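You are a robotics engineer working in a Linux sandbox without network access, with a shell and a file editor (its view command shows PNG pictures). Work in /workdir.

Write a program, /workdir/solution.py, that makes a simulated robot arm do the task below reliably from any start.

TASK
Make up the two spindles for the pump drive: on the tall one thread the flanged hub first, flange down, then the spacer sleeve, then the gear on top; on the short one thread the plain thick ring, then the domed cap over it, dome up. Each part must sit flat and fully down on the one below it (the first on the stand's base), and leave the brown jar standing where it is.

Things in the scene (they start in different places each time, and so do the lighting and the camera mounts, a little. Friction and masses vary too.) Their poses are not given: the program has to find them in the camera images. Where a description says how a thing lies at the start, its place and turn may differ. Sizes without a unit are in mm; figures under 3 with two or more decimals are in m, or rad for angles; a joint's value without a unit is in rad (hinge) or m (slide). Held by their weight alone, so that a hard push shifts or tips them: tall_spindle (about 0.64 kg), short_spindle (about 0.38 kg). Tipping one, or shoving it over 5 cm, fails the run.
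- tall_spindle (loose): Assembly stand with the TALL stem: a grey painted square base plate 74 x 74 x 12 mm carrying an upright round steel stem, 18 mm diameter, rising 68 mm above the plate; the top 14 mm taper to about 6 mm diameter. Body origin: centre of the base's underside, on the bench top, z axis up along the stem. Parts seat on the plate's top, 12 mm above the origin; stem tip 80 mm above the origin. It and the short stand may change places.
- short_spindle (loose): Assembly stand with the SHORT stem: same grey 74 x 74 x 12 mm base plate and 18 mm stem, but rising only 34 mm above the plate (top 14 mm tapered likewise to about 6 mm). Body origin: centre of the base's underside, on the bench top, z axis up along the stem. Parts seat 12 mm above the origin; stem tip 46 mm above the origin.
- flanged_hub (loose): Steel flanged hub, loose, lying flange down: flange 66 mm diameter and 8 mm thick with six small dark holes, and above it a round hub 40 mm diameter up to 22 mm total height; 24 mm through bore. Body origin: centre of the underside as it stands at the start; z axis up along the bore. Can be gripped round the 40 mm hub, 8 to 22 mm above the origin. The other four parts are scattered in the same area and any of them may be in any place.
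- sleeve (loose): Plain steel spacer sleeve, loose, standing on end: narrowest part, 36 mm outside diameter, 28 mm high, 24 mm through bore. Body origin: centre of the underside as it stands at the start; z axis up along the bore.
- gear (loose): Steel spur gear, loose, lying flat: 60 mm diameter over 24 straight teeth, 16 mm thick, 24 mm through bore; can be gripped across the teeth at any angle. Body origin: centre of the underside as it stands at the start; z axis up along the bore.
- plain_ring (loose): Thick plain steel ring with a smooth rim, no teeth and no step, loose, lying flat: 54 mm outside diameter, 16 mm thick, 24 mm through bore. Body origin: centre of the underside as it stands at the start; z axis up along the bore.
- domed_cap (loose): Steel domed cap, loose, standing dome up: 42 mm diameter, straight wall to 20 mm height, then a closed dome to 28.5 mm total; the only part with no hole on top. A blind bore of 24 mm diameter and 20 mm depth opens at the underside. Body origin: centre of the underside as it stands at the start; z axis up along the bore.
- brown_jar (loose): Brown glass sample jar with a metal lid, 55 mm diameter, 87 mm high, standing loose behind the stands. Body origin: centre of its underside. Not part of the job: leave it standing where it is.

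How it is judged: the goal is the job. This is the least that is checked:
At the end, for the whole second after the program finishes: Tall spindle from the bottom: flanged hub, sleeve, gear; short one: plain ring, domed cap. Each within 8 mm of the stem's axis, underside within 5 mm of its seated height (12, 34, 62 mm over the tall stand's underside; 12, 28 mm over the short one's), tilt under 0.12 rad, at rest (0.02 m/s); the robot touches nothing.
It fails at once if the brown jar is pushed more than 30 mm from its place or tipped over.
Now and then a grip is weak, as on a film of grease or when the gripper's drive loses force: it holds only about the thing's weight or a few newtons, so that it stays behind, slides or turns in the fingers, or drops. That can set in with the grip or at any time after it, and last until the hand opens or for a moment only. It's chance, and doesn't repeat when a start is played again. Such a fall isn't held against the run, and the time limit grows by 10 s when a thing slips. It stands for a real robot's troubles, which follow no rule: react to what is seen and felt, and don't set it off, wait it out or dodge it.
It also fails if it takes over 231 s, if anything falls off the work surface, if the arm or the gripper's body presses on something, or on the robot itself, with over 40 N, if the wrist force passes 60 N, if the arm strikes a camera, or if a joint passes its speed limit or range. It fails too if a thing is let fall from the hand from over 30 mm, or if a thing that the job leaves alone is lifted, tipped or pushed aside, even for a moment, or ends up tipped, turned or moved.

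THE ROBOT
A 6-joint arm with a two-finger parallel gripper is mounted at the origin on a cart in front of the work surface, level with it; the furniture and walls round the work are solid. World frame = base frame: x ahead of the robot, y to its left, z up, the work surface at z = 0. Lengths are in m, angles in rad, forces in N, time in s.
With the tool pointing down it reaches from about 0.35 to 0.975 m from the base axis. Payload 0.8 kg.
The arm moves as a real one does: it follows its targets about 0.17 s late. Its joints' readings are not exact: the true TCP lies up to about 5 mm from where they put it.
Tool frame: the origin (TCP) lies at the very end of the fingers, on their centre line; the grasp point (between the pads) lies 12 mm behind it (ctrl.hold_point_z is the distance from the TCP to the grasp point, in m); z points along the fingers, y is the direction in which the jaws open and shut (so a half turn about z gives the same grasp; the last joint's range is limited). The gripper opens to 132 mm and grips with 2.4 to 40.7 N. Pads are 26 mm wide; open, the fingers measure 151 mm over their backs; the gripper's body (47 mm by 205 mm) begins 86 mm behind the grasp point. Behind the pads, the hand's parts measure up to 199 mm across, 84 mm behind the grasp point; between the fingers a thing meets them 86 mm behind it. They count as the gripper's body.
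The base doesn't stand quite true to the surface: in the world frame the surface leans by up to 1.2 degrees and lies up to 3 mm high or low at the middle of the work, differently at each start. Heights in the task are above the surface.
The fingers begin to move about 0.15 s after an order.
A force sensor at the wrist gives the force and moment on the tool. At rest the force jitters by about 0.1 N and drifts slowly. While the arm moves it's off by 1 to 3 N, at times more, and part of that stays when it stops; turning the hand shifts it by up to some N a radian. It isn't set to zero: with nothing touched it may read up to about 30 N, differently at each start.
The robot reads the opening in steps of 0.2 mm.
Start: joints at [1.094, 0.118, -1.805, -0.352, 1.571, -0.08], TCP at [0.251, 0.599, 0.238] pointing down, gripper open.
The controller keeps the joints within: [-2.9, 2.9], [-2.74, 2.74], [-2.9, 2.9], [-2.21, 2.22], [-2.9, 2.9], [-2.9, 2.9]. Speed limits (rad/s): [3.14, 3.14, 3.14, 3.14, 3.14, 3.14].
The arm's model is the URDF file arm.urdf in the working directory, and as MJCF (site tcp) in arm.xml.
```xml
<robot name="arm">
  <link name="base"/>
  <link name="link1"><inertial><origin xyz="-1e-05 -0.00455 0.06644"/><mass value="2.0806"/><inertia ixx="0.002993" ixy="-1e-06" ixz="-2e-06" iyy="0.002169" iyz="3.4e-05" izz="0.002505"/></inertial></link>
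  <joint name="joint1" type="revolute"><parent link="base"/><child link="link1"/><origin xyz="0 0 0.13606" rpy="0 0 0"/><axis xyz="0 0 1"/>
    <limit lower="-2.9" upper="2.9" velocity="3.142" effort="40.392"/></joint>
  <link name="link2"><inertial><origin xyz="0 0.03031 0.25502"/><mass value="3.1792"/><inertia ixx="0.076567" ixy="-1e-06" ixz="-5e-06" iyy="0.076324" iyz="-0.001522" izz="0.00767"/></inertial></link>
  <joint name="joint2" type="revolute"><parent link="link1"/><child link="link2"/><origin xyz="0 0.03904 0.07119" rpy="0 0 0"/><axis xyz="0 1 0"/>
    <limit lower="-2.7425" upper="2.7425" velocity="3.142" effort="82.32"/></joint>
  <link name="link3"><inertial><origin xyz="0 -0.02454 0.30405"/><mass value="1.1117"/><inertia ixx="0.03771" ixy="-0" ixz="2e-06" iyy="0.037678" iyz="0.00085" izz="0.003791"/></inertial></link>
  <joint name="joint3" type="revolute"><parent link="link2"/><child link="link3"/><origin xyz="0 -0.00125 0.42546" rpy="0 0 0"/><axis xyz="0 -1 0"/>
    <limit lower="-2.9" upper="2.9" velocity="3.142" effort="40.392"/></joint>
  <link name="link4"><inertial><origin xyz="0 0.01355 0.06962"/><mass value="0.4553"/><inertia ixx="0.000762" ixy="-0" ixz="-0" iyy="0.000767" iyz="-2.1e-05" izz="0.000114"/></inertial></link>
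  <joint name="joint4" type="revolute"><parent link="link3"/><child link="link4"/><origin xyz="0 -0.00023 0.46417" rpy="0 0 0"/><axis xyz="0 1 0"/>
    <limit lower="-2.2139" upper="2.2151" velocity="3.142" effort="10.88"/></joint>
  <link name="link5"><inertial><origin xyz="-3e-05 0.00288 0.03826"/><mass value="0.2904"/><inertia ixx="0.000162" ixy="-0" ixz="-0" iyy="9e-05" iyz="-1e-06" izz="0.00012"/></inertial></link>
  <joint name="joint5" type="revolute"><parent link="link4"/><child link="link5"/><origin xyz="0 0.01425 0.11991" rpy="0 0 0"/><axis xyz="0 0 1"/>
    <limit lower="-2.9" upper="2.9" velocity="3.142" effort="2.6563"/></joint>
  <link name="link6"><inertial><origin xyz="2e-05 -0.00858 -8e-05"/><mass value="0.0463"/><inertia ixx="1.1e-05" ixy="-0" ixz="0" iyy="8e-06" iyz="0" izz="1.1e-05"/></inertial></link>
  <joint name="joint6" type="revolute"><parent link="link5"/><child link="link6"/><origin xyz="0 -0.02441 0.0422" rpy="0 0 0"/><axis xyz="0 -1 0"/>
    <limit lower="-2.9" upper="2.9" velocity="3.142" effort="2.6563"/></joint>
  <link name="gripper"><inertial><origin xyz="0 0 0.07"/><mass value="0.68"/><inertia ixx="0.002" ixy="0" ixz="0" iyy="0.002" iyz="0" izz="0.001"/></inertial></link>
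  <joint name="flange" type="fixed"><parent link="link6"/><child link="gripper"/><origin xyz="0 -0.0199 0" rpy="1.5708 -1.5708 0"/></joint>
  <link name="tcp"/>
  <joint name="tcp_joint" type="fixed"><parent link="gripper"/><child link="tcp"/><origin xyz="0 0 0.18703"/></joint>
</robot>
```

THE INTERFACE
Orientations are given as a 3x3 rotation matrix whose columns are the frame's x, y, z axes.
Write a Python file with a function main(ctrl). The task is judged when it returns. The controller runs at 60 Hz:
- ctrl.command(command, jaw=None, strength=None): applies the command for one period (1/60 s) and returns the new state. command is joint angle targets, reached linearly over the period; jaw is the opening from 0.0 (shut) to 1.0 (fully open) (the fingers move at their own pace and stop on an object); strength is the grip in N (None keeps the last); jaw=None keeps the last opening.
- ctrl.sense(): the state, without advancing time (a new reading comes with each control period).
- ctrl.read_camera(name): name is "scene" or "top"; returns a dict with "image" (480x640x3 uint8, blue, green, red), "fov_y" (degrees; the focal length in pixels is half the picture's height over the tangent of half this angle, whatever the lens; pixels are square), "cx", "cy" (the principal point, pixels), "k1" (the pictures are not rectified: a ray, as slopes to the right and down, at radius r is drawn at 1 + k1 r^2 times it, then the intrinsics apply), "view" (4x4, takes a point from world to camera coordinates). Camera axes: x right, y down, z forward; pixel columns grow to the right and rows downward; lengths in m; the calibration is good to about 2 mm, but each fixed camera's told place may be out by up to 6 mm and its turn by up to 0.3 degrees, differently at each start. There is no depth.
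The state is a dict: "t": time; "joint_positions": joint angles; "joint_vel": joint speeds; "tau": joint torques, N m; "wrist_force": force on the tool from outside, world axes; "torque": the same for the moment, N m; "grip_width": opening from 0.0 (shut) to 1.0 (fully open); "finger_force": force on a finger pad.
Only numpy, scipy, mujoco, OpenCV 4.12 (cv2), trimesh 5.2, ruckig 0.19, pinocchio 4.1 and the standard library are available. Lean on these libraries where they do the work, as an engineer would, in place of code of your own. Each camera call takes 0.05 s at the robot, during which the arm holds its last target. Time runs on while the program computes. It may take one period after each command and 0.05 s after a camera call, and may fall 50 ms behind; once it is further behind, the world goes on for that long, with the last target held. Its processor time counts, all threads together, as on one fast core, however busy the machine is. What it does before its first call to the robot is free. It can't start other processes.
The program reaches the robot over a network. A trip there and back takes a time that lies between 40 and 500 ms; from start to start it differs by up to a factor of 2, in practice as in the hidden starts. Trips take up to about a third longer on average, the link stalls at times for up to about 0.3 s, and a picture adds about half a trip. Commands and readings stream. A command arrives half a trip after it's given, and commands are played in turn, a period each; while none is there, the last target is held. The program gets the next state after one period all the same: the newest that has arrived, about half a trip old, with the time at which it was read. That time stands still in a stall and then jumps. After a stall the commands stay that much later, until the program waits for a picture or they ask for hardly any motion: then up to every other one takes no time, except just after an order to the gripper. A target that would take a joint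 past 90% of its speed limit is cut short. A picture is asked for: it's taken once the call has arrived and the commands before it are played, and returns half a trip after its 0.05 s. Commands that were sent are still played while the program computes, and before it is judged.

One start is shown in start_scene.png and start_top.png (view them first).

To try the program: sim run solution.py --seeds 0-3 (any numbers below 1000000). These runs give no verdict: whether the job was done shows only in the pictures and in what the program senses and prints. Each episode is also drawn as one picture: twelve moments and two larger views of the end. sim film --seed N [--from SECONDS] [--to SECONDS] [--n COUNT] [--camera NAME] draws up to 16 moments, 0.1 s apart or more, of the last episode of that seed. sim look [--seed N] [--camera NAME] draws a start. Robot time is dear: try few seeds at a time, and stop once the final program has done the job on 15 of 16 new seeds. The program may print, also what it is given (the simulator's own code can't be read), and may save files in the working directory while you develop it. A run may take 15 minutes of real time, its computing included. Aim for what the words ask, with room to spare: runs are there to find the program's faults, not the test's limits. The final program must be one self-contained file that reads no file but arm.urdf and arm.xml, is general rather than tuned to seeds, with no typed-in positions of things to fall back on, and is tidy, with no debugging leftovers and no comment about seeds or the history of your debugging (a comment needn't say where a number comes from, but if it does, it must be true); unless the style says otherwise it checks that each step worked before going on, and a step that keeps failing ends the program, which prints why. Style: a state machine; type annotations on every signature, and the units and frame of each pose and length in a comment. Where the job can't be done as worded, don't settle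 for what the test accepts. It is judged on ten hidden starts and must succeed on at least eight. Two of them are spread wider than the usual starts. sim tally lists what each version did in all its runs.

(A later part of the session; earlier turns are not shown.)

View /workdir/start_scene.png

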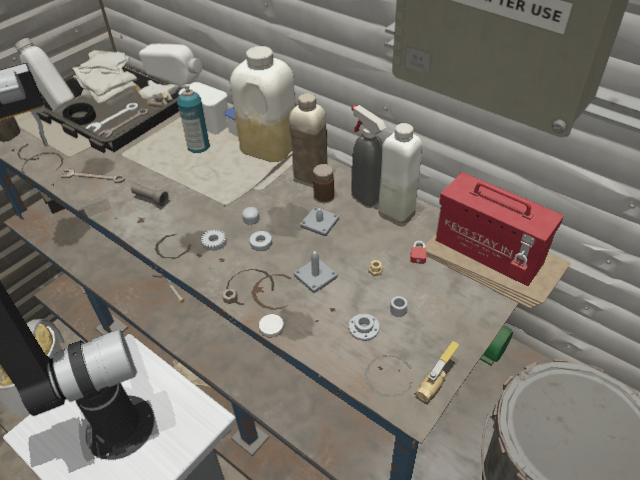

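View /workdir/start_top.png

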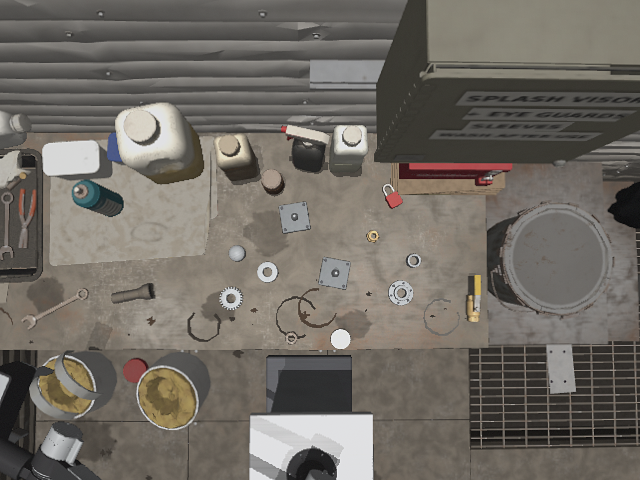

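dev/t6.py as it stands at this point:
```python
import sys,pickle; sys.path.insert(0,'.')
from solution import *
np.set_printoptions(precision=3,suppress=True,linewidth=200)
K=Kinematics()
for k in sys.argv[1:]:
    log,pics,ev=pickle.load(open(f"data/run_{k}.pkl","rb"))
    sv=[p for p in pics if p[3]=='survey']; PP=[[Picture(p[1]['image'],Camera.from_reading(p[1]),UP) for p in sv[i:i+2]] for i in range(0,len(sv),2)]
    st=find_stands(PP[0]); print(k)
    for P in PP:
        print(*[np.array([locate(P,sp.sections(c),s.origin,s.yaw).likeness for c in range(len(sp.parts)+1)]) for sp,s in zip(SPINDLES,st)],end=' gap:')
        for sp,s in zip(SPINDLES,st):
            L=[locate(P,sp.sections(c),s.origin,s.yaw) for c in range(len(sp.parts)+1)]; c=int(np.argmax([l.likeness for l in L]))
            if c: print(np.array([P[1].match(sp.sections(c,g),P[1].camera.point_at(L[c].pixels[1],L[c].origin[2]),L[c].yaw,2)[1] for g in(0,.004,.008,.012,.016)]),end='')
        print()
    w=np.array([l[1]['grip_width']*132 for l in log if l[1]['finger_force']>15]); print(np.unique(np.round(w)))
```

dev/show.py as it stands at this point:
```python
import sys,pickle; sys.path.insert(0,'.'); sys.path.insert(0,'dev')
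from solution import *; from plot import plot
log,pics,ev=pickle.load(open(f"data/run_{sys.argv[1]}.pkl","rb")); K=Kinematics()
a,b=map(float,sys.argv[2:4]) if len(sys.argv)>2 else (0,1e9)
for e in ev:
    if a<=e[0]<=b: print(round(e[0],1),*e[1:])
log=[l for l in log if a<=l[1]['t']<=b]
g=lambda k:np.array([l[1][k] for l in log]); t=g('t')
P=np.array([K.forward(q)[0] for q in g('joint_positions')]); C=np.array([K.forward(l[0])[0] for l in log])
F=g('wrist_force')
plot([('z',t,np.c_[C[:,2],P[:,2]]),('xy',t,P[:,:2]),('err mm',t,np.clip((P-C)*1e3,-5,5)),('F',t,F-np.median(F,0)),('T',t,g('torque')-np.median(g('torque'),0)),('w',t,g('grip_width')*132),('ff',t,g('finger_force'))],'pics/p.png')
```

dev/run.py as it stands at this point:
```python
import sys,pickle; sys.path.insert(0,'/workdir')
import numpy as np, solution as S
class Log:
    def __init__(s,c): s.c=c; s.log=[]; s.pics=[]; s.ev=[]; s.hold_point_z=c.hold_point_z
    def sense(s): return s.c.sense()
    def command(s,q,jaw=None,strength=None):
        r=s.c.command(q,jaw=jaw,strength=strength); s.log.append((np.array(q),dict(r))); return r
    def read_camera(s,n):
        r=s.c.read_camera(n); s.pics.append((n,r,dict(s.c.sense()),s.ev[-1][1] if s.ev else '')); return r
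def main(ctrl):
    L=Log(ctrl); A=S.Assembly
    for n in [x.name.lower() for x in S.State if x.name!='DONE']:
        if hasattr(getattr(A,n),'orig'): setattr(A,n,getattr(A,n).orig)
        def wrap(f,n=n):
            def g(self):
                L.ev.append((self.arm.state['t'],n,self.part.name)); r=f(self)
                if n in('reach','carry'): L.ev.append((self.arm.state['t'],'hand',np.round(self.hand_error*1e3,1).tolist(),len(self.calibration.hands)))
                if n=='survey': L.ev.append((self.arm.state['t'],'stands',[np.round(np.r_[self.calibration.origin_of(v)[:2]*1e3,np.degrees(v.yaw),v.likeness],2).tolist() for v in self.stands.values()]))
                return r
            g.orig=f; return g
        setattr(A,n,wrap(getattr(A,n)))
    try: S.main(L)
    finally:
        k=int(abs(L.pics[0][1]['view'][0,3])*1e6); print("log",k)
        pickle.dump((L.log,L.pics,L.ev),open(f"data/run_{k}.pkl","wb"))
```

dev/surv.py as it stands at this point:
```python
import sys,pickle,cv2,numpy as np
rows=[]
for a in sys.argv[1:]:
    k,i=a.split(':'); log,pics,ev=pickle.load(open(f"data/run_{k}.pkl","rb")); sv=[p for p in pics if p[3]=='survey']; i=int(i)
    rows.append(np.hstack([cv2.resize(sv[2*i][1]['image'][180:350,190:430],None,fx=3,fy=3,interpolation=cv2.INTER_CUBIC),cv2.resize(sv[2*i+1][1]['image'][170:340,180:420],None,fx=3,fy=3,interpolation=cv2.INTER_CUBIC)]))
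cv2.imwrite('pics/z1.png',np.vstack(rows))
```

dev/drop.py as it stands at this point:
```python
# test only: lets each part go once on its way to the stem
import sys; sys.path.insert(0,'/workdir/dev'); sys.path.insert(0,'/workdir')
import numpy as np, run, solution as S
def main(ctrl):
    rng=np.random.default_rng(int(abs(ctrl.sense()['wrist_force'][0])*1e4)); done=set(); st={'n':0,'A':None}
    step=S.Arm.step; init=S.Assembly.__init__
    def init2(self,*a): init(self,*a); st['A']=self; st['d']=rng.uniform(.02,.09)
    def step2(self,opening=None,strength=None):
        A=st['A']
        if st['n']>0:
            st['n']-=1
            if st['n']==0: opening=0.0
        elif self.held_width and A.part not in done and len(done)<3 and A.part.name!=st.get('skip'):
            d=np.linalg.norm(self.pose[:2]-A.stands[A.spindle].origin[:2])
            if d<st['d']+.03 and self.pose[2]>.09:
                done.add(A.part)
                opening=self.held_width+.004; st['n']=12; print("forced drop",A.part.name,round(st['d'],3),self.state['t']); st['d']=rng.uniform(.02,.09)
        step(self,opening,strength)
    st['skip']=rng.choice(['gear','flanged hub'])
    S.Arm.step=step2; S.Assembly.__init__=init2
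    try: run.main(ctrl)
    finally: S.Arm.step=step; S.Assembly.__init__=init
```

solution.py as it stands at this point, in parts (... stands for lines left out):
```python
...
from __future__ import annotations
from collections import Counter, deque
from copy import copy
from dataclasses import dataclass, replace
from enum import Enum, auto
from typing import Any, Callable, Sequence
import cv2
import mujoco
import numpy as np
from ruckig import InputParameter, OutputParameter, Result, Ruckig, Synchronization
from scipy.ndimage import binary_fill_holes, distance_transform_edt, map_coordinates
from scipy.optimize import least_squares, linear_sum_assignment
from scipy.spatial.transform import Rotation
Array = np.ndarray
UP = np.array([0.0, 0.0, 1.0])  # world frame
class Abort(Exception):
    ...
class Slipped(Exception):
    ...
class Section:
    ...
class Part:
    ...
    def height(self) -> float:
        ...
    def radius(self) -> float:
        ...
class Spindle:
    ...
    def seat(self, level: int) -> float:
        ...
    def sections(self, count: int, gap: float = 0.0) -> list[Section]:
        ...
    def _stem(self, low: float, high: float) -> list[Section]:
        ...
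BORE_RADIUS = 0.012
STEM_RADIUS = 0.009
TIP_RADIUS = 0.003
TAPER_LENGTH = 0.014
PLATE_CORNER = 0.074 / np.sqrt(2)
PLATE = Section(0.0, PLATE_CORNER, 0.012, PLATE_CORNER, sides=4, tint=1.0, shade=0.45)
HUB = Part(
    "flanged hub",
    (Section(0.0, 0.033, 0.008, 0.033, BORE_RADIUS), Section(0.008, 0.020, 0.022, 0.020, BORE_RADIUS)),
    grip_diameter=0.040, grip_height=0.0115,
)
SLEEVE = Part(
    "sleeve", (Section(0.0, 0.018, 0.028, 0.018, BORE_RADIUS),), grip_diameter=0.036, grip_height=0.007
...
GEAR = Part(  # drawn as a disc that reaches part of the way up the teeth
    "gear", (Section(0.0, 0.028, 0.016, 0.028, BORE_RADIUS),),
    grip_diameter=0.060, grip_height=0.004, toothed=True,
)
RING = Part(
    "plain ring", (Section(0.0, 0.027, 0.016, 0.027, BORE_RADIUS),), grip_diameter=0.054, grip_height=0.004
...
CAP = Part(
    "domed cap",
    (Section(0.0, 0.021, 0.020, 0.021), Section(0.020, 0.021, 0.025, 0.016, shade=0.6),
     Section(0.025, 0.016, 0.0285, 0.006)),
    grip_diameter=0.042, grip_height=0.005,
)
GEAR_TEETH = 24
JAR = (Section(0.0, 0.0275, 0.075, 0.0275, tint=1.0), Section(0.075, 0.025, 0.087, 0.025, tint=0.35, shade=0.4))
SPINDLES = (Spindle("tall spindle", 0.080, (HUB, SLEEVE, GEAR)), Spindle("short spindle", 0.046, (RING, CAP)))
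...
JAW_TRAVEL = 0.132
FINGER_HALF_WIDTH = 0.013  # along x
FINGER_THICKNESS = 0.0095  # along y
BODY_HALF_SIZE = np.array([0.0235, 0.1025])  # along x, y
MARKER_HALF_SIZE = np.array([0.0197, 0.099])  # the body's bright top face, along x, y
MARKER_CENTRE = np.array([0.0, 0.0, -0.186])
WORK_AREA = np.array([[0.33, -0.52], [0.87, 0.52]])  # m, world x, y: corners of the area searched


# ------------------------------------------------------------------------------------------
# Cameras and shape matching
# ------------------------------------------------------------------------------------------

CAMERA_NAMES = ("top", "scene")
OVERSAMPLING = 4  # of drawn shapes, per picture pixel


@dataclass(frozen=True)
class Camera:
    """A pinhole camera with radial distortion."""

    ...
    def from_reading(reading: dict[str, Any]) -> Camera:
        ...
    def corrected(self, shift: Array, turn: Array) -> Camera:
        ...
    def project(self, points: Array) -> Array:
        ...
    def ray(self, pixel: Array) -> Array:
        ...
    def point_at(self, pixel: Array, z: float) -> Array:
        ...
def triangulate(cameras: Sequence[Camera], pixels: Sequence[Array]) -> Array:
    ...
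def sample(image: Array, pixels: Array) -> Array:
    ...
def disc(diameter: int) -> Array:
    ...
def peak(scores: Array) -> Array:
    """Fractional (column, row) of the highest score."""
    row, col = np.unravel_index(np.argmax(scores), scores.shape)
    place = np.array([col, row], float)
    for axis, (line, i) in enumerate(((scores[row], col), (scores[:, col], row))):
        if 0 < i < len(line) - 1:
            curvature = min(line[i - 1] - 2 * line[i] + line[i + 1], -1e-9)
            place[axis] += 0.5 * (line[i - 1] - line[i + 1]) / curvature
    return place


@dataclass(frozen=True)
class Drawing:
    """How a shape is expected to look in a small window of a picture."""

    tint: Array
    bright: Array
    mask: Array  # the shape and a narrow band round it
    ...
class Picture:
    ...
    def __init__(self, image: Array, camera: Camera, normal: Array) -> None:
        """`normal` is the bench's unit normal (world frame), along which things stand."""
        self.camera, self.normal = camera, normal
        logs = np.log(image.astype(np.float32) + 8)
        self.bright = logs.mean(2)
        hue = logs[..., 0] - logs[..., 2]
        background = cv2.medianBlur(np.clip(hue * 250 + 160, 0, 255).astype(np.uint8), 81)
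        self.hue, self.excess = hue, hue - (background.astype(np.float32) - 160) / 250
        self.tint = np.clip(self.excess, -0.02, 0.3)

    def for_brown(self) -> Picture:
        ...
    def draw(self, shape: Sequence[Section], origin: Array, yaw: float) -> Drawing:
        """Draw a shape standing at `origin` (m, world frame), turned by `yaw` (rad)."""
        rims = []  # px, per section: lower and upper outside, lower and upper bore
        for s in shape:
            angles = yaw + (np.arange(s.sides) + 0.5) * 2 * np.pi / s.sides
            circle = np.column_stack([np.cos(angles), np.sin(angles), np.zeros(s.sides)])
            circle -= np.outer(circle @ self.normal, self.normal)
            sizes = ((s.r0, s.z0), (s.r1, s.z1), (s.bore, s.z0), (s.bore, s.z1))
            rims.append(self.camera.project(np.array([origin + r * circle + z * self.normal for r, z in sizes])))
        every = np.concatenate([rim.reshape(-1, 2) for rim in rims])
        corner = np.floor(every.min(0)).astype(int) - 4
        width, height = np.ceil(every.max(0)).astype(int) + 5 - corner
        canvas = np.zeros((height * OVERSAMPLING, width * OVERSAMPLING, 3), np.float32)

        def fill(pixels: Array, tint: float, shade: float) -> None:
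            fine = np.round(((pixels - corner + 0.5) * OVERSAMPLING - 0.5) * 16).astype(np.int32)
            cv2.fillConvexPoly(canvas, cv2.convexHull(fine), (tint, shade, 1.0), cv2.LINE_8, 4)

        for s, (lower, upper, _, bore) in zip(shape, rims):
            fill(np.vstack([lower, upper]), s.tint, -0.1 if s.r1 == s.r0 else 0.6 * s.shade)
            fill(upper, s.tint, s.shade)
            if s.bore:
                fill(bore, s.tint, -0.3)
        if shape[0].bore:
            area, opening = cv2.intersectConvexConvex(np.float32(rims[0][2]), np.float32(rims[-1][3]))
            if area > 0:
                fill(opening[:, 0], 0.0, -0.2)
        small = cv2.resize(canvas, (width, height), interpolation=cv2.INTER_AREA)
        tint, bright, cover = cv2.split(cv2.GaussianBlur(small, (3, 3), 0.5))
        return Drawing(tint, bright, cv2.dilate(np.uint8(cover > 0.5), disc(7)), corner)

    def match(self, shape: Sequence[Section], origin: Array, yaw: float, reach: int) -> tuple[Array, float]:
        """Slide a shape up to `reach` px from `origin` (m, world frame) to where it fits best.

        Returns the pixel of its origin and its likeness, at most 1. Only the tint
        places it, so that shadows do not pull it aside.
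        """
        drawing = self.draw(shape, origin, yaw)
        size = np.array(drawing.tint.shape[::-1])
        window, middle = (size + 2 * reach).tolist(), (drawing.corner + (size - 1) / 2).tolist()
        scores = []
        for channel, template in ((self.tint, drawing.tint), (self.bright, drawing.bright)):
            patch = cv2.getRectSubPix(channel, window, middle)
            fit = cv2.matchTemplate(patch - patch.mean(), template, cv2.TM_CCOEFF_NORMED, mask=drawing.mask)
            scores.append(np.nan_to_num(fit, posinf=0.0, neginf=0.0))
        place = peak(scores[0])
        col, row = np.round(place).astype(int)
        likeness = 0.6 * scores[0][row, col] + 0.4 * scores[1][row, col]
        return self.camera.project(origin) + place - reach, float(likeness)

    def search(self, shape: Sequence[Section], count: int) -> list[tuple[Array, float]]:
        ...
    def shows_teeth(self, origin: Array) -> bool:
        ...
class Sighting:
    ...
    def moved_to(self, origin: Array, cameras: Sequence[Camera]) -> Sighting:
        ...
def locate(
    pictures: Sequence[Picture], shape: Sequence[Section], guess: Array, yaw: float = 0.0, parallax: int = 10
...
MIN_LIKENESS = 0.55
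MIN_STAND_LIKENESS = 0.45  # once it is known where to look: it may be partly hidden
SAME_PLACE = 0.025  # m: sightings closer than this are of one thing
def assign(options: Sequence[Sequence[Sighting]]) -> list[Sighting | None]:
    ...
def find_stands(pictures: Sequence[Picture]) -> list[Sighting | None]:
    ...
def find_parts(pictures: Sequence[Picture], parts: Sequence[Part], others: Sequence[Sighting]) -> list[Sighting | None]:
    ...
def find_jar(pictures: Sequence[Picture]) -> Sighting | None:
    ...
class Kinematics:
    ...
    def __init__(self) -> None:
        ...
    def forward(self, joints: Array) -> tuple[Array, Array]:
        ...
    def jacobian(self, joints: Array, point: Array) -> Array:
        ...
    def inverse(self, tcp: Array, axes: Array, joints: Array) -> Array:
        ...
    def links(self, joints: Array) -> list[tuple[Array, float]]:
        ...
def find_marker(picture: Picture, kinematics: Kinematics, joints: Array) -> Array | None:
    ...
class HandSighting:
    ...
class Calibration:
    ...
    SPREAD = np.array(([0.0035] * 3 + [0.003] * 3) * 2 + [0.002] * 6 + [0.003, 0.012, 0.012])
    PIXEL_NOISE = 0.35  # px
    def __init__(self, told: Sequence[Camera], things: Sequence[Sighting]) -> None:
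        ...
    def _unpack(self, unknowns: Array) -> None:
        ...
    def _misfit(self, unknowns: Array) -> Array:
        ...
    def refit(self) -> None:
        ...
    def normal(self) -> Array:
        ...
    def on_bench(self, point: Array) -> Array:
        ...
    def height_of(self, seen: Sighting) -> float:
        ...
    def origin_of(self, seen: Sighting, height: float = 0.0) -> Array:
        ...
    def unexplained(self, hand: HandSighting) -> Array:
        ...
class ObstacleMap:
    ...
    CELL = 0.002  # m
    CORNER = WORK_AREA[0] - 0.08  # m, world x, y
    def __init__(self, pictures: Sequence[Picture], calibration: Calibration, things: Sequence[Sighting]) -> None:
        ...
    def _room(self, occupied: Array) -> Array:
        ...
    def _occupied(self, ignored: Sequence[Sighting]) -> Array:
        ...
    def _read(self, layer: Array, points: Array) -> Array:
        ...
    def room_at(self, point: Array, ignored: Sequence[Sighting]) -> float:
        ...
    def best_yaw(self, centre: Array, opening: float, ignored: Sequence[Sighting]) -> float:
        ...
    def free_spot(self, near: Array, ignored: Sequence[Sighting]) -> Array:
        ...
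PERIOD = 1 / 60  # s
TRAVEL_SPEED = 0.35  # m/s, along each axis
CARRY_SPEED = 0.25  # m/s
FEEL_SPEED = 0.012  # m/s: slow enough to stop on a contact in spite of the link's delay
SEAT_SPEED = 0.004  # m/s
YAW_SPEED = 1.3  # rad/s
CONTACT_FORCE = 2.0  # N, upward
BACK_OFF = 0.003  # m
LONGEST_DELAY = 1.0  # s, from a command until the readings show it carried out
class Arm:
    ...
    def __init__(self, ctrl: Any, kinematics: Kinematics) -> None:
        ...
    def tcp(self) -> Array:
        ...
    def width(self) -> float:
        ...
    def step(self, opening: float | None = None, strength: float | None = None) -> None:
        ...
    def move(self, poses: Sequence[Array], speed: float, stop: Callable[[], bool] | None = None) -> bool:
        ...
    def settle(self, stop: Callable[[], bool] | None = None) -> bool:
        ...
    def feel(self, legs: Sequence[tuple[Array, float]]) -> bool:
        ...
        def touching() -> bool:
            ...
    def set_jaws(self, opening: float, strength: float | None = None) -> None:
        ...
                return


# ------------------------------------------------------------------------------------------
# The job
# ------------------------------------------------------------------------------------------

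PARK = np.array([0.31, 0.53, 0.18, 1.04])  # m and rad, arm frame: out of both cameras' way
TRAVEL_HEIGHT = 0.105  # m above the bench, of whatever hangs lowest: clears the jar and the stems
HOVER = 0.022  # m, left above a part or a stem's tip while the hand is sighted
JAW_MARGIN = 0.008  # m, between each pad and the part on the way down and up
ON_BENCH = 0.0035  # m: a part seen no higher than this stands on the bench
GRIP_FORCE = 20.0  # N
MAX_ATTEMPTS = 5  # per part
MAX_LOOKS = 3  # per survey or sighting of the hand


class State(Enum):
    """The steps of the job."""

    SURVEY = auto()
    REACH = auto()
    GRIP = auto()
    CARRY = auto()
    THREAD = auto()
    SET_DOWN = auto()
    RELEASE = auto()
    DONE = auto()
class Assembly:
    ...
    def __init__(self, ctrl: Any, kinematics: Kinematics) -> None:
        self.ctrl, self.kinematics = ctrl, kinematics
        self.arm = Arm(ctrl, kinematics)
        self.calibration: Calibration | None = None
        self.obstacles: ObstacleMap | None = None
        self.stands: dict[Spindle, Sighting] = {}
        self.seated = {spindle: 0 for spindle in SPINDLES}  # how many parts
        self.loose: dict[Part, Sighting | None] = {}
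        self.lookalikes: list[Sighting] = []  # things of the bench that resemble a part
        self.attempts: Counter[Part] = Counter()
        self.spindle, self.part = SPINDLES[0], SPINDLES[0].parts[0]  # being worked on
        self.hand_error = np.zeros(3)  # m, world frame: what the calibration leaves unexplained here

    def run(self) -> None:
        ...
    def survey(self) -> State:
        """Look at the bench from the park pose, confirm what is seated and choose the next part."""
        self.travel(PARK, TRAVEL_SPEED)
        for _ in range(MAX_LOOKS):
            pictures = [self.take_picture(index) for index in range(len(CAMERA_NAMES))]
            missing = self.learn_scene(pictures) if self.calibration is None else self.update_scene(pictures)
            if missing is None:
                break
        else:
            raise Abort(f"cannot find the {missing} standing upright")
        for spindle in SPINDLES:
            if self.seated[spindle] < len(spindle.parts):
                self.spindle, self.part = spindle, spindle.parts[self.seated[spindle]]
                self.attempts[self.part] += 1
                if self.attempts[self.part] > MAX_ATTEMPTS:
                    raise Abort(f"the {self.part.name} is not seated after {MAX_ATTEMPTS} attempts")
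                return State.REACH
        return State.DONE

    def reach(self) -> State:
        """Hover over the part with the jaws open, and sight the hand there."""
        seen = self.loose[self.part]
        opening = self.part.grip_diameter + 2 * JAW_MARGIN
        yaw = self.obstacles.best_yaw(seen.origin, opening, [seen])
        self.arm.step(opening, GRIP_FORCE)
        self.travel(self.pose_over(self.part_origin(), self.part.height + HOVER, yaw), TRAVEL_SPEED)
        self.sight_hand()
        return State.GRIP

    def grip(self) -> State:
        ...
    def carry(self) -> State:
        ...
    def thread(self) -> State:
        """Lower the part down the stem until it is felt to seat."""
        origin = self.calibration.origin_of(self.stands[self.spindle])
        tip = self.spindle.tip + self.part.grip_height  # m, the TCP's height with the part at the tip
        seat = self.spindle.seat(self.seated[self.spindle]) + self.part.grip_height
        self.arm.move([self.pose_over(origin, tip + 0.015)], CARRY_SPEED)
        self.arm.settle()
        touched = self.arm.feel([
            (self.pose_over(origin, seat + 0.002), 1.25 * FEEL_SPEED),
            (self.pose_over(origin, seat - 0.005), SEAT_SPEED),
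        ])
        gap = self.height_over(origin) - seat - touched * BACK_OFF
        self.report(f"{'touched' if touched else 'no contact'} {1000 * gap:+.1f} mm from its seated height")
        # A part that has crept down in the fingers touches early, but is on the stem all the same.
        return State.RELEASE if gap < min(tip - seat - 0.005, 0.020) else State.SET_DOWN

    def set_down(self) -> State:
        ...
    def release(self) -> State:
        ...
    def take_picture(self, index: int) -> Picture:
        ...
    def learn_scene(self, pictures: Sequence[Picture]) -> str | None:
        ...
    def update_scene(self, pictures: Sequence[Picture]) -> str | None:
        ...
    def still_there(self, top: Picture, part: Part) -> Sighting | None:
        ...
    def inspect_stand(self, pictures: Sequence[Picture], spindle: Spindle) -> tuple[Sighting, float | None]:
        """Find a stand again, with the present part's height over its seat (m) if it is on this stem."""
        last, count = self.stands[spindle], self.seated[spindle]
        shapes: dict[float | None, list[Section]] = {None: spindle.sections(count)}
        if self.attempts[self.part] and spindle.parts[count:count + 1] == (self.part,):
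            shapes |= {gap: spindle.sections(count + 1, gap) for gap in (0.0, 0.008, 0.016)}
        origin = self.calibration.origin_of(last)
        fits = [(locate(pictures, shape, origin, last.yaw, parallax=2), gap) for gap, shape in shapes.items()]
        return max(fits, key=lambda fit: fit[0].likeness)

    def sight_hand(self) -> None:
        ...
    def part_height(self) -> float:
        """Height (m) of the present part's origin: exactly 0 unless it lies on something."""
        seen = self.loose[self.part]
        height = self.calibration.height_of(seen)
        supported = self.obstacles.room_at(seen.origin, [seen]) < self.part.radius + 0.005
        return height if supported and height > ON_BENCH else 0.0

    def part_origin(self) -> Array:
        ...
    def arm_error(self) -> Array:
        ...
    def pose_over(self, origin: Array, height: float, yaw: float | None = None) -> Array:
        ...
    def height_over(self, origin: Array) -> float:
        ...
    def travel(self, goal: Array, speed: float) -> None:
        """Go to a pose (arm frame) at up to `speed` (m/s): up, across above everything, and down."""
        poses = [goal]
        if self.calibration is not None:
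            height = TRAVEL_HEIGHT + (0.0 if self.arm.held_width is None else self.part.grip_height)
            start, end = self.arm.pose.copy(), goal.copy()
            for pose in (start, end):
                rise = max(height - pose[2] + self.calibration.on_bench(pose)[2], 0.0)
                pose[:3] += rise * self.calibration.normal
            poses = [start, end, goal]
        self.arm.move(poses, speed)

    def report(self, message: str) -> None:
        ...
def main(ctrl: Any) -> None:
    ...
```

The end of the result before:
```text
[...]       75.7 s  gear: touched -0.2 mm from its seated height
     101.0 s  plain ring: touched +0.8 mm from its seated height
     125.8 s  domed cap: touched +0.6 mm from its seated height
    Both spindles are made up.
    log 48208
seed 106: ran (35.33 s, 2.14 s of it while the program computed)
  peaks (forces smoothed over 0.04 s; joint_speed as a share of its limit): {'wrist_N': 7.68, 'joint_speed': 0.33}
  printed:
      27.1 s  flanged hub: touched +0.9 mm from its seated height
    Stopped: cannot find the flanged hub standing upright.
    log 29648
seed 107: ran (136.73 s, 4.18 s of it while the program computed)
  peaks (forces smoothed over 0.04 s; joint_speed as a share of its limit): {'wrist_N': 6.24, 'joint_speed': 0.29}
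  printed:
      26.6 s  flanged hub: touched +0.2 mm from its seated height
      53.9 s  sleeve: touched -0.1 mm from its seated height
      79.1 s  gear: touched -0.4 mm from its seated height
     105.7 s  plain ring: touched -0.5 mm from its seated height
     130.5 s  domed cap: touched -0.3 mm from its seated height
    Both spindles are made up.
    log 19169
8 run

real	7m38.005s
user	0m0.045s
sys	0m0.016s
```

```bash
cd /workdir; python dev/surv.py 29648:0 29648:1; python dev/t6.py 29648 26611 16822 43498 2458 21334 48208 19169 | sed 's/gap:.*//' ; python dev/show.py 26611 106 116
```

View /workdir/pics/z1.png

View /workdir/pics/p.png

```text
29648
[0.791 0.729 0.685 0.591] [0.854 0.733 0.698] 
[0.775 0.766 0.722 0.613] [0.855 0.734 0.7  ] 
[0.777 0.767 0.725 0.615] [0.854 0.733 0.699] 
[0.775 0.768 0.725 0.615] [0.853 0.733 0.698] 
[39. 40.]
26611
[0.832 0.752 0.721 0.618] [0.784 0.702 0.66 ] 
[0.78  0.822 0.773 0.66 ] [0.785 0.702 0.66 ] 
[0.706 0.729 0.815 0.676] [0.784 0.701 0.659] 
[0.628 0.643 0.686 0.809] [0.783 0.702 0.659] 
[0.629 0.646 0.685 0.809] [0.696 0.804 0.708] 
[0.627 0.645 0.686 0.809] [0.697 0.806 0.709] 
[0.628 0.644 0.684 0.808] [0.639 0.635 0.761] 
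[36. 37. 39. 40. 41. 42. 54. 60.]
16822
[0.852 0.786 0.747 0.661] [0.805 0.719 0.684] 
[0.788 0.851 0.783 0.696] [0.807 0.721 0.685] 
[0.725 0.762 0.825 0.712] [0.807 0.721 0.684] 
[0.645 0.671 0.714 0.799] [0.808 0.722 0.686] 
[0.643 0.67  0.712 0.799] [0.724 0.82  0.72 ] 
[0.644 0.67  0.711 0.798] [0.688 0.678 0.771] 
[36. 39. 41. 54. 60.]
43498
[0.861 0.792 0.751 0.679] [0.813 0.74  0.704] 
[0.817 0.837 0.789 0.716] [0.813 0.74  0.705] 
[0.741 0.742 0.812 0.722] [0.813 0.739 0.703] 
[0.674 0.685 0.707 0.816] [0.813 0.74  0.703] 
[0.674 0.684 0.706 0.816] [0.746 0.827 0.739] 
[0.672 0.685 0.706 0.816] [0.694 0.676 0.753] 
[36. 40. 41. 54. 58.]
2458
[0.792 0.728 0.693 0.611] [0.839 0.747 0.694] 
[0.733 0.801 0.741 0.649] [0.84  0.746 0.695] 
[0.644 0.683 0.783 0.668] [0.838 0.746 0.692] 
[0.549 0.575 0.629 0.768] [0.838 0.746 0.695] 
[0.551 0.576 0.63  0.768] [0.746 0.854 0.745] 
[0.557 0.575 0.629 0.769] [0.7   0.687 0.813] 
[34. 40. 41. 53. 60.]
21334
[0.848 0.796 0.753 0.631] [0.815 0.73  0.681] 
[0.798 0.848 0.779 0.656] [0.814 0.731 0.682] 
[0.733 0.758 0.827 0.664] [0.814 0.732 0.682] 
[0.629 0.631 0.668 0.795] [0.814 0.731 0.681] 
[0.628 0.628 0.66  0.792] [0.751 0.844 0.725] 
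[0.629 0.63  0.663 0.791] [0.704 0.689 0.79 ] 
[36. 39. 41. 53. 60.]
48208
[0.838 0.787 0.753 0.65 ] [0.845 0.739 0.69 ] 
[0.759 0.828 0.781 0.672] [0.845 0.738 0.69 ] 
[0.699 0.743 0.804 0.677] [0.845 0.739 0.69 ] 
[0.58  0.626 0.67  0.782] [0.845 0.741 0.691] 
[0.582 0.627 0.671 0.783] [0.74  0.858 0.74 ] 
[0.582 0.628 0.671 0.784] [0.677 0.673 0.828] 
[35. 39. 42. 52. 54. 60.]
19169
[0.807 0.755 0.725 0.653] [0.859 0.743 0.688] 
[0.766 0.813 0.769 0.686] [0.858 0.743 0.69 ] 
[0.718 0.743 0.79  0.691] [0.855 0.744 0.689] 
[0.658 0.689 0.715 0.82 ] [0.856 0.743 0.688] 
[0.656 0.688 0.714 0.819] [0.806 0.867 0.736] 
[0.657 0.687 0.714 0.82 ] [0.747 0.72  0.841] 
[36. 39. 42. 54. 59. 60.]
106.9 hand [-0.1, -0.2, 0.0] 18
106.9 grip domed cap
111.8 carry domed cap
112.5 release domed cap
113.3 survey domed cap
115.4 stands [[683.29, 132.72, -6.26, 0.82], [580.28, -125.75, 61.49, 0.82]]
115.4 reach domed cap
```

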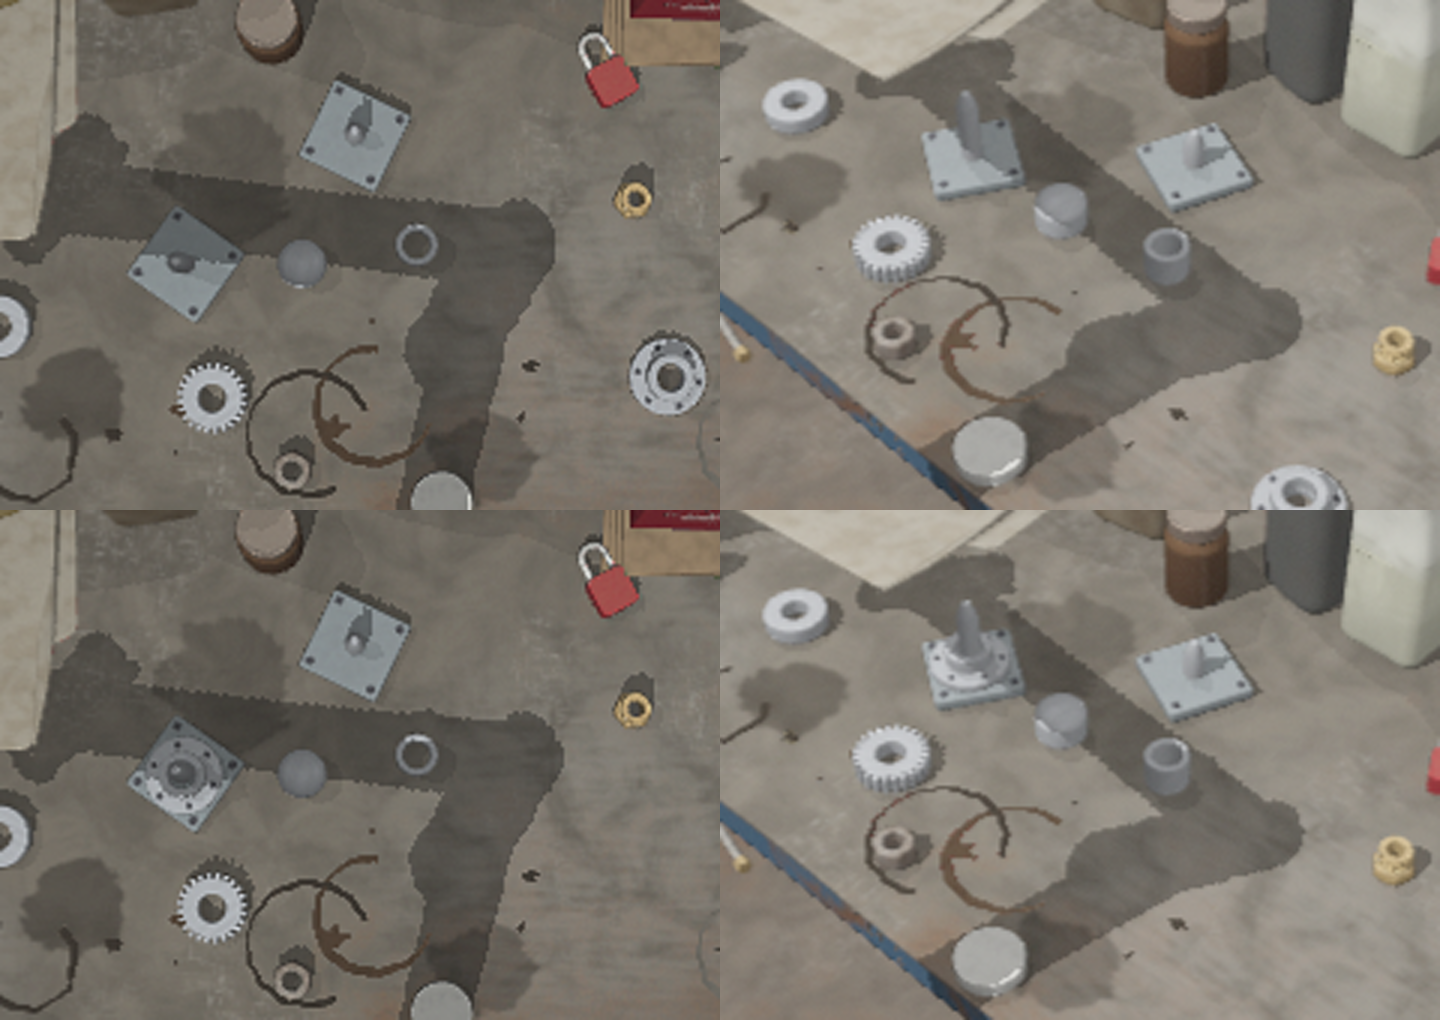

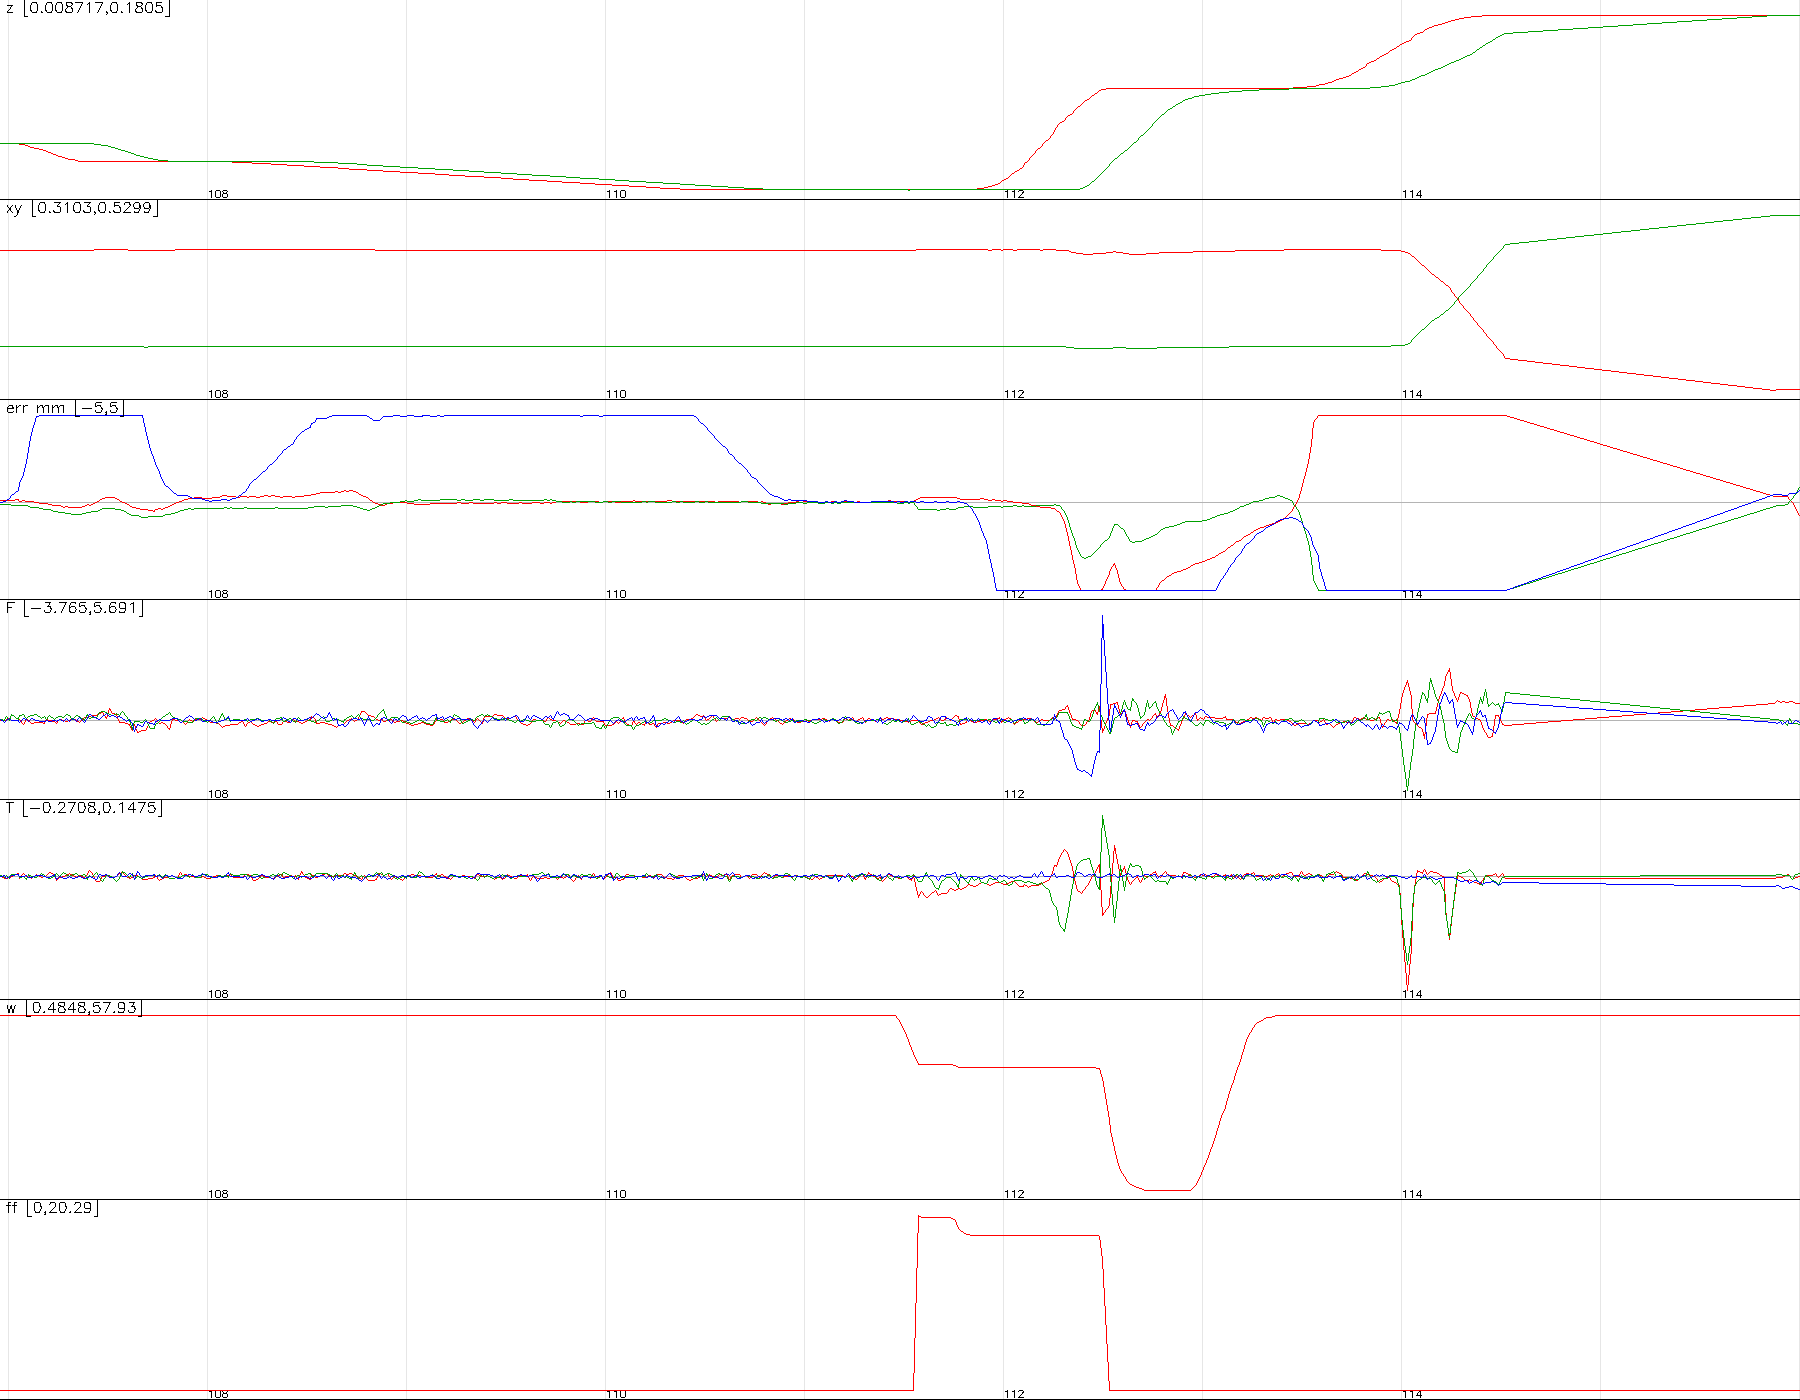

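```bash
cd /workdir; python - <<'E'
s=open('solution.py').read()
def rep(a,b):
    global s
    assert s.count(a)==1,(a,s.count(a)); s=s.replace(a,b)
rep("def peak(",'''def detail(image: Array) -> Array:
    """The fine detail of an image: edges are kept, broad light and shade are dropped."""
    return image - cv2.GaussianBlur(image, (0, 0), DETAIL_SCALE)


def peak(''')
rep("OVERSAMPLING = 4","DETAIL_SCALE = 1.5  # px\nOVERSAMPLING = 4")
rep("        self.bright = logs.mean(2)\n","        self.bright = logs.mean(2)\n        self.detail = detail(self.bright)\n")
rep("(self.bright, drawing.bright)","(self.detail, drawing.detail)")
rep("    bright: Array\n    mask","    detail: Array\n    mask")
rep("Drawing(tint, bright,","Drawing(tint, detail(bright),")
open('dev/sol_hp.py','w').write(s)
E
cat > dev/t7.py <<'E'
import sys,pickle,importlib; sys.path.insert(0,'.'); sys.path.insert(0,'dev')
import numpy as np,cv2; cv2.setNumThreads(1)
S=importlib.import_module(sys.argv[1])
if len(sys.argv)>2: S.DETAIL_SCALE=float(sys.argv[2])
np.set_printoptions(precision=3,suppress=True,linewidth=200)
pres=[];absn=[];gap=[];lik=[]
for k in (18183,13198,24849,13683,17907,29648,26611,16822,43498,2458,21334,48208,19169,17243,7566):
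    log,pics,ev=pickle.load(open(f"data/run_{k}.pkl","rb"))
    sv=[p for p in pics if p[3]=='survey']; sv=sv[:4] if k==29648 else sv
    PP=[[S.Picture(p[1]['image'],S.Camera.from_reading(p[1]),S.UP) for p in sv[i:i+2]] for i in range(0,len(sv),2)]
    st=S.find_stands(PP[0]); rel=[ev[i][0] for i in range(1,len(ev)) if ev[i][1]=='release' and ev[i-1][1]=='thread']; last=None
    for P,p in zip(PP,sv[::2]):
        n=sum(r<p[2]['t'] for r in rel)
        if n==last: continue
        last=n
        def f(i,c,g=0.): return S.locate(P,S.SPINDLES[i].sections(c,g),st[i].origin,st[i].yaw,2).likeness
        if n>0:
            i,c=(0,n) if n<=3 else (1,n-3); a=f(i,c); pres.append(a-f(i,c-1)); gap.append(a-max(f(i,c,.008),f(i,c,.016))); lik.append(a)
        if n<5:
            i,c=(0,n) if n<3 else (1,n-3); absn.append(f(i,c)-max(f(i,c+1,g) for g in(0,.008,.016)))
print(sys.argv[1:],*[np.r_[np.sort(x)[:4],np.median(x)] for x in(pres,absn,gap,lik)])
E
python dev/t7.py solution & for d in 1.2 2 3; do python dev/t7.py sol_hp $d & done; wait
python - <<'E'
import sys,pickle; sys.path.insert(0,'.')
from solution import *
K=Kinematics(); np.set_printoptions(precision=1,suppress=True,linewidth=200)
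for k in (26611,16822,43498,2458,21334,48208,19169):
    log,pics,ev=pickle.load(open(f"data/run_{k}.pkl","rb"))
    t=np.array([l[1]['t'] for l in log]); P=np.array([K.forward(l[1]['joint_positions'])[0] for l in log])*1e3
    o=[];r=[];h=[]
    for e in ev:
        if e[1] in('carry','survey') and e[0]>5:
            i=np.searchsorted(t,e[0]); Q=P[i:i+150]-P[i]; j=np.argmax(Q[:,2]>20); d=np.linalg.norm(Q[:,:2],axis=1)
            (o if e[1]=='carry' else r).append(d[:j].max() if j else 0); h.append(P[i+np.argmax(d>15),2])
    print(k,'lift',np.array(o),'rel',np.array(r),'z@15mm',min(h).round(), [np.round(np.linalg.norm(np.array(e[2])[:,:2]-np.array([x for x in ev if x[1]=='stands'][1][2])[:,:2],axis=1),1) for e in ev if e[1]=='stands'][-1])
E
```

```text
['sol_hp', '1.2'] [-0.017 -0.005 -0.002 -0.     0.074] [0.022 0.029 0.03  0.033 0.088] [-0.009 -0.009 -0.006 -0.002  0.06 ] [0.618 0.624 0.628 0.629 0.685]
['sol_hp', '2'] [-0.005  0.015  0.031  0.033  0.093] [0.031 0.037 0.039 0.048 0.1  ] [-0.004 -0.003  0.002  0.005  0.077] [0.647 0.658 0.66  0.679 0.729]
['sol_hp', '3'] [0.002 0.017 0.045 0.05  0.106] [0.043 0.045 0.048 0.051 0.106] [0.002 0.006 0.009 0.017 0.085] [0.665 0.682 0.689 0.7   0.763]
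['solution'] [-0.008  0.02   0.043  0.043  0.089] [0.039 0.04  0.043 0.044 0.087] [0.012 0.016 0.018 0.027 0.059] [0.733 0.734 0.745 0.749 0.816]
26611 lift [6.9 6.1 5.8 6.6 6.  6.3] rel [ 5.7  1.9  2.8  1.4 47.9  1.9] z@15mm 109.0 [0.5 0.8]
16822 lift [5.9 5.  5.7 6.6 5.3] rel [3.6 3.8 1.1 2.2 0.5] z@15mm 101.0 [0.7 0.8]
43498 lift [7.3 6.2 5.6 5.3 6.1] rel [3.3 1.  1.1 1.7 1.5] z@15mm 107.0 [0.2 1. ]
2458 lift [5.3 5.4 5.5 6.7 6.2] rel [4.8 1.6 1.7 1.2 3.4] z@15mm 101.0 [0.1 0.5]
21334 lift [7.7 5.7 6.8 6.2 5. ] rel [2.9 3.9 5.  1.8 1.9] z@15mm 104.0 [0.3 0.5]
48208 lift [6.5 5.8 5.9 6.7 7.5] rel [1.  2.1 1.6 1.2 1.6] z@15mm 109.0 [0.6 0.5]
19169 lift [6.8 7.8 5.3 7.1 5.8] rel [1.4 2.  2.2 2.8 3.2] z@15mm 106.0 [1. 1.]
```

```bash
cd /workdir; python - <<'E'
s=open('solution.py').read()
def rep(a,b):
    global s
    assert s.count(a)==1,(a,s.count(a)); s=s.replace(a,b)
rep("PARK = np.array([0.31, 0.53, 0.18, 1.04])  # m and rad, arm frame: out of both cameras' way\n",
'''# Poses (m and rad, arm frame) out of both cameras' way. Each casts the arm's shadow elsewhere.
PARKS = np.array([[0.31, 0.53, 0.18, 1.04], [0.25, 0.60, 0.28, 1.17], [0.17, 0.55, 0.24, 1.27]])
''')
rep('''        self.travel(PARK, TRAVEL_SPEED)
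        for _ in range(MAX_LOOKS):
''','''        for park in PARKS:
            self.travel(park, TRAVEL_SPEED)
''')
rep("from the park pose","from a park pose")
rep("MAX_LOOKS = 3  # per survey or sighting of the hand","MAX_LOOKS = 3  # per sighting of the hand")
rep("        return max(fits, key=lambda fit: fit[0].likeness)","""        # A shadow across the stand can hide a part's small gain in likeness, so touch has a say too.
        credit = 0.04 if self.felt_seated else 0.015
        return max(fits, key=lambda fit: fit[0].likeness + credit * (fit[1] == 0.0))""")
rep("        self.hand_error = np.zeros(3)  # m, world","        self.felt_seated = False  # whether that part was felt to stop at its seated height\n        self.hand_error = np.zeros(3)  # m, world")
rep("        seen = self.loose[self.part]\n        opening","        self.felt_seated = False\n        seen = self.loose[self.part]\n        opening")
rep("        # A part that has crept","        self.felt_seated = touched and abs(gap) < 0.003\n        # A part that has crept")
rep('''            poses = [start, end, goal]
''','''            if start[2] - self.arm.pose[2] > 0.01:  # joint friction swings a brisk lift-off sideways
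                self.arm.move([self.arm.pose + np.append(0.006 * self.calibration.normal, 0.0)], FEEL_SPEED)
            poses = [start, end, goal]
''')
open('solution.py','w').write(s)
E
awk 'length>120{print FILENAME": "FNR}' solution.py
python - <<'E'
import sys; sys.path.insert(0,'.')
from solution import *
K=Kinematics(); np.set_printoptions(precision=2,suppress=True)
class C:
    q=np.array([1.094, 0.118, -1.805, -0.352, 1.571, -0.08]); L=[]
    def sense(s): return {'joint_positions':s.q,'t':0}
    def command(s,q,**k): s.L.append(q); return {'joint_positions':q,'t':len(s.L)/60}
c=C(); A=Arm(c,K)
for x in(.34,.8):
  for y in(-.48,0,.48):
    for t in(-1.57,1.57):
        A.move([PARKS[0],np.array([x,y,.105,np.arctan2(y,x)+t]),np.array([x,y,0,np.arctan2(y,x)+t]),np.array([x,y,.105,np.arctan2(y,x)+t]),np.array([.6,0,.105,-t])],.35)
Q=np.array(c.L); print(Q.min(0),Q.max(0),abs(np.diff(Q,axis=0)).max(0)*60)
E
cat > dev/fault.py <<'E'
# test only: one injected fault on each part's first attempt
import sys; sys.path.insert(0,'/workdir/dev'); sys.path.insert(0,'/workdir')
import numpy as np, run, solution as S
def main(ctrl):
    st={'n':0,'A':None}; done=set(); step=S.Arm.step; init=S.Assembly.__init__; po=S.Assembly.pose_over
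    def init2(self,*a): init(self,*a); st['A']=self
    def where():
        f=sys._getframe(2); out=[]
        while f: out.append(f.f_code.co_name); f=f.f_back
        return out
    def step2(self,opening=None,strength=None):
        A=st['A']
        if st['n']>0:
            st['n']-=1
            if st['n']==0: opening=0.0
        elif self.held_width and A.part not in done and A.part in(S.HUB,S.CAP) and 'thread' in where() and (A.part is S.CAP or self.pose[2]<.085):
            done.add(A.part); opening=self.held_width+.004; st['n']=12; print("forced drop",A.part.name)
        step(self,opening,strength)
    def po2(self,origin,height,yaw=None):
        w=where()
        if self.attempts[self.part]==1:
            if self.part is S.SLEEVE and 'thread' in w: origin=origin+[.010,.010,0]
            if self.part is S.RING and 'thread' in w: origin=origin+[.004,-.004,0]
            if self.part is S.GEAR and 'grip' in w: height+=.007
        return po(self,origin,height,yaw)
    S.Arm.step=step2; S.Assembly.__init__=init2; S.Assembly.pose_over=po2
    try: run.main(ctrl)
    finally: S.Arm.step=step; S.Assembly.__init__=init; S.Assembly.pose_over=po
E
(sim run dev/fault.py --seeds 38-39 | grep -v drawn); sim run dev/run.py --seeds 106 | grep -v drawn
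```

```text
solution.py: 1004
[-1.04 -0.71 -2.75 -1.01  1.57 -1.72] [ 1.09  0.99 -1.   -0.31  1.57  1.52] [1.08 0.93 1.03 1.11 0.   1.87]
seed 38: ran (146.44 s, 4.97 s of it while the program computed)
  peaks (forces smoothed over 0.04 s; joint_speed as a share of its limit): {'wrist_N': 8.91, 'joint_speed': 0.42}
  printed:
    forced drop flanged hub
      20.8 s  flanged hub: slipped from the fingers during THREAD
      24.9 s  flanged hub: seen seated
      41.4 s  sleeve: touched +46.3 mm from its seated height
      73.9 s  sleeve: touched -0.0 mm from its seated height
      78.1 s  sleeve: seen seated
      95.5 s  gear: touched +7.5 mm from its seated height
      99.4 s  gear: seen seated
     119.3 s  plain ring: touched +2.1 mm from its seated height
     124.1 s  plain ring: seen seated
    forced drop domed cap
     139.7 s  domed cap: slipped from the fingers during THREAD
     144.5 s  domed cap: seen seated
    Both spindles are made up.
    log 14784
seed 39: ran (157.45 s, 4.73 s of it while the program computed)
  peaks (forces smoothed over 0.04 s; joint_speed as a share of its limit): {'wrist_N': 10.67, 'joint_speed': 0.33}
  printed:
    forced drop flanged hub
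      19.7 s  flanged hub: slipped from the fingers during THREAD
      24.9 s  flanged hub: seen seated
      43.8 s  sleeve: touched +47.4 mm from its seated height
      79.7 s  sleeve: touched -0.2 mm from its seated height
      85.0 s  sleeve: seen seated
     103.8 s  gear: touched +7.3 mm from its seated height
     108.9 s  gear: seen seated
     130.9 s  plain ring: touched +0.5 mm from its seated height
     135.3 s  plain ring: seen seated
    forced drop domed cap
     151.1 s  domed cap: slipped from the fingers during THREAD
     155.4 s  domed cap: seen seated
    Both spindles are made up.
    log 22385
2 run
seed 106: ran (134.96 s, 3.91 s of it while the program computed)
  peaks (forces smoothed over 0.04 s; joint_speed as a share of its limit): {'wrist_N': 6.38, 'joint_speed': 0.47}
  printed:
      27.4 s  flanged hub: touched +0.6 mm from its seated height
      32.0 s  flanged hub: seen seated
      54.7 s  sleeve: touched +0.1 mm from its seated height
      59.2 s  sleeve: seen seated
      77.9 s  gear: touched +0.6 mm from its seated height
      82.2 s  gear: seen seated
     103.2 s  plain ring: touched +0.2 mm from its seated height
     108.1 s  plain ring: seen seated
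     128.2 s  domed cap: touched +0.4 mm from its seated height
     133.1 s  domed cap: seen seated
    Both spindles are made up.
    log 29648
1 run
```

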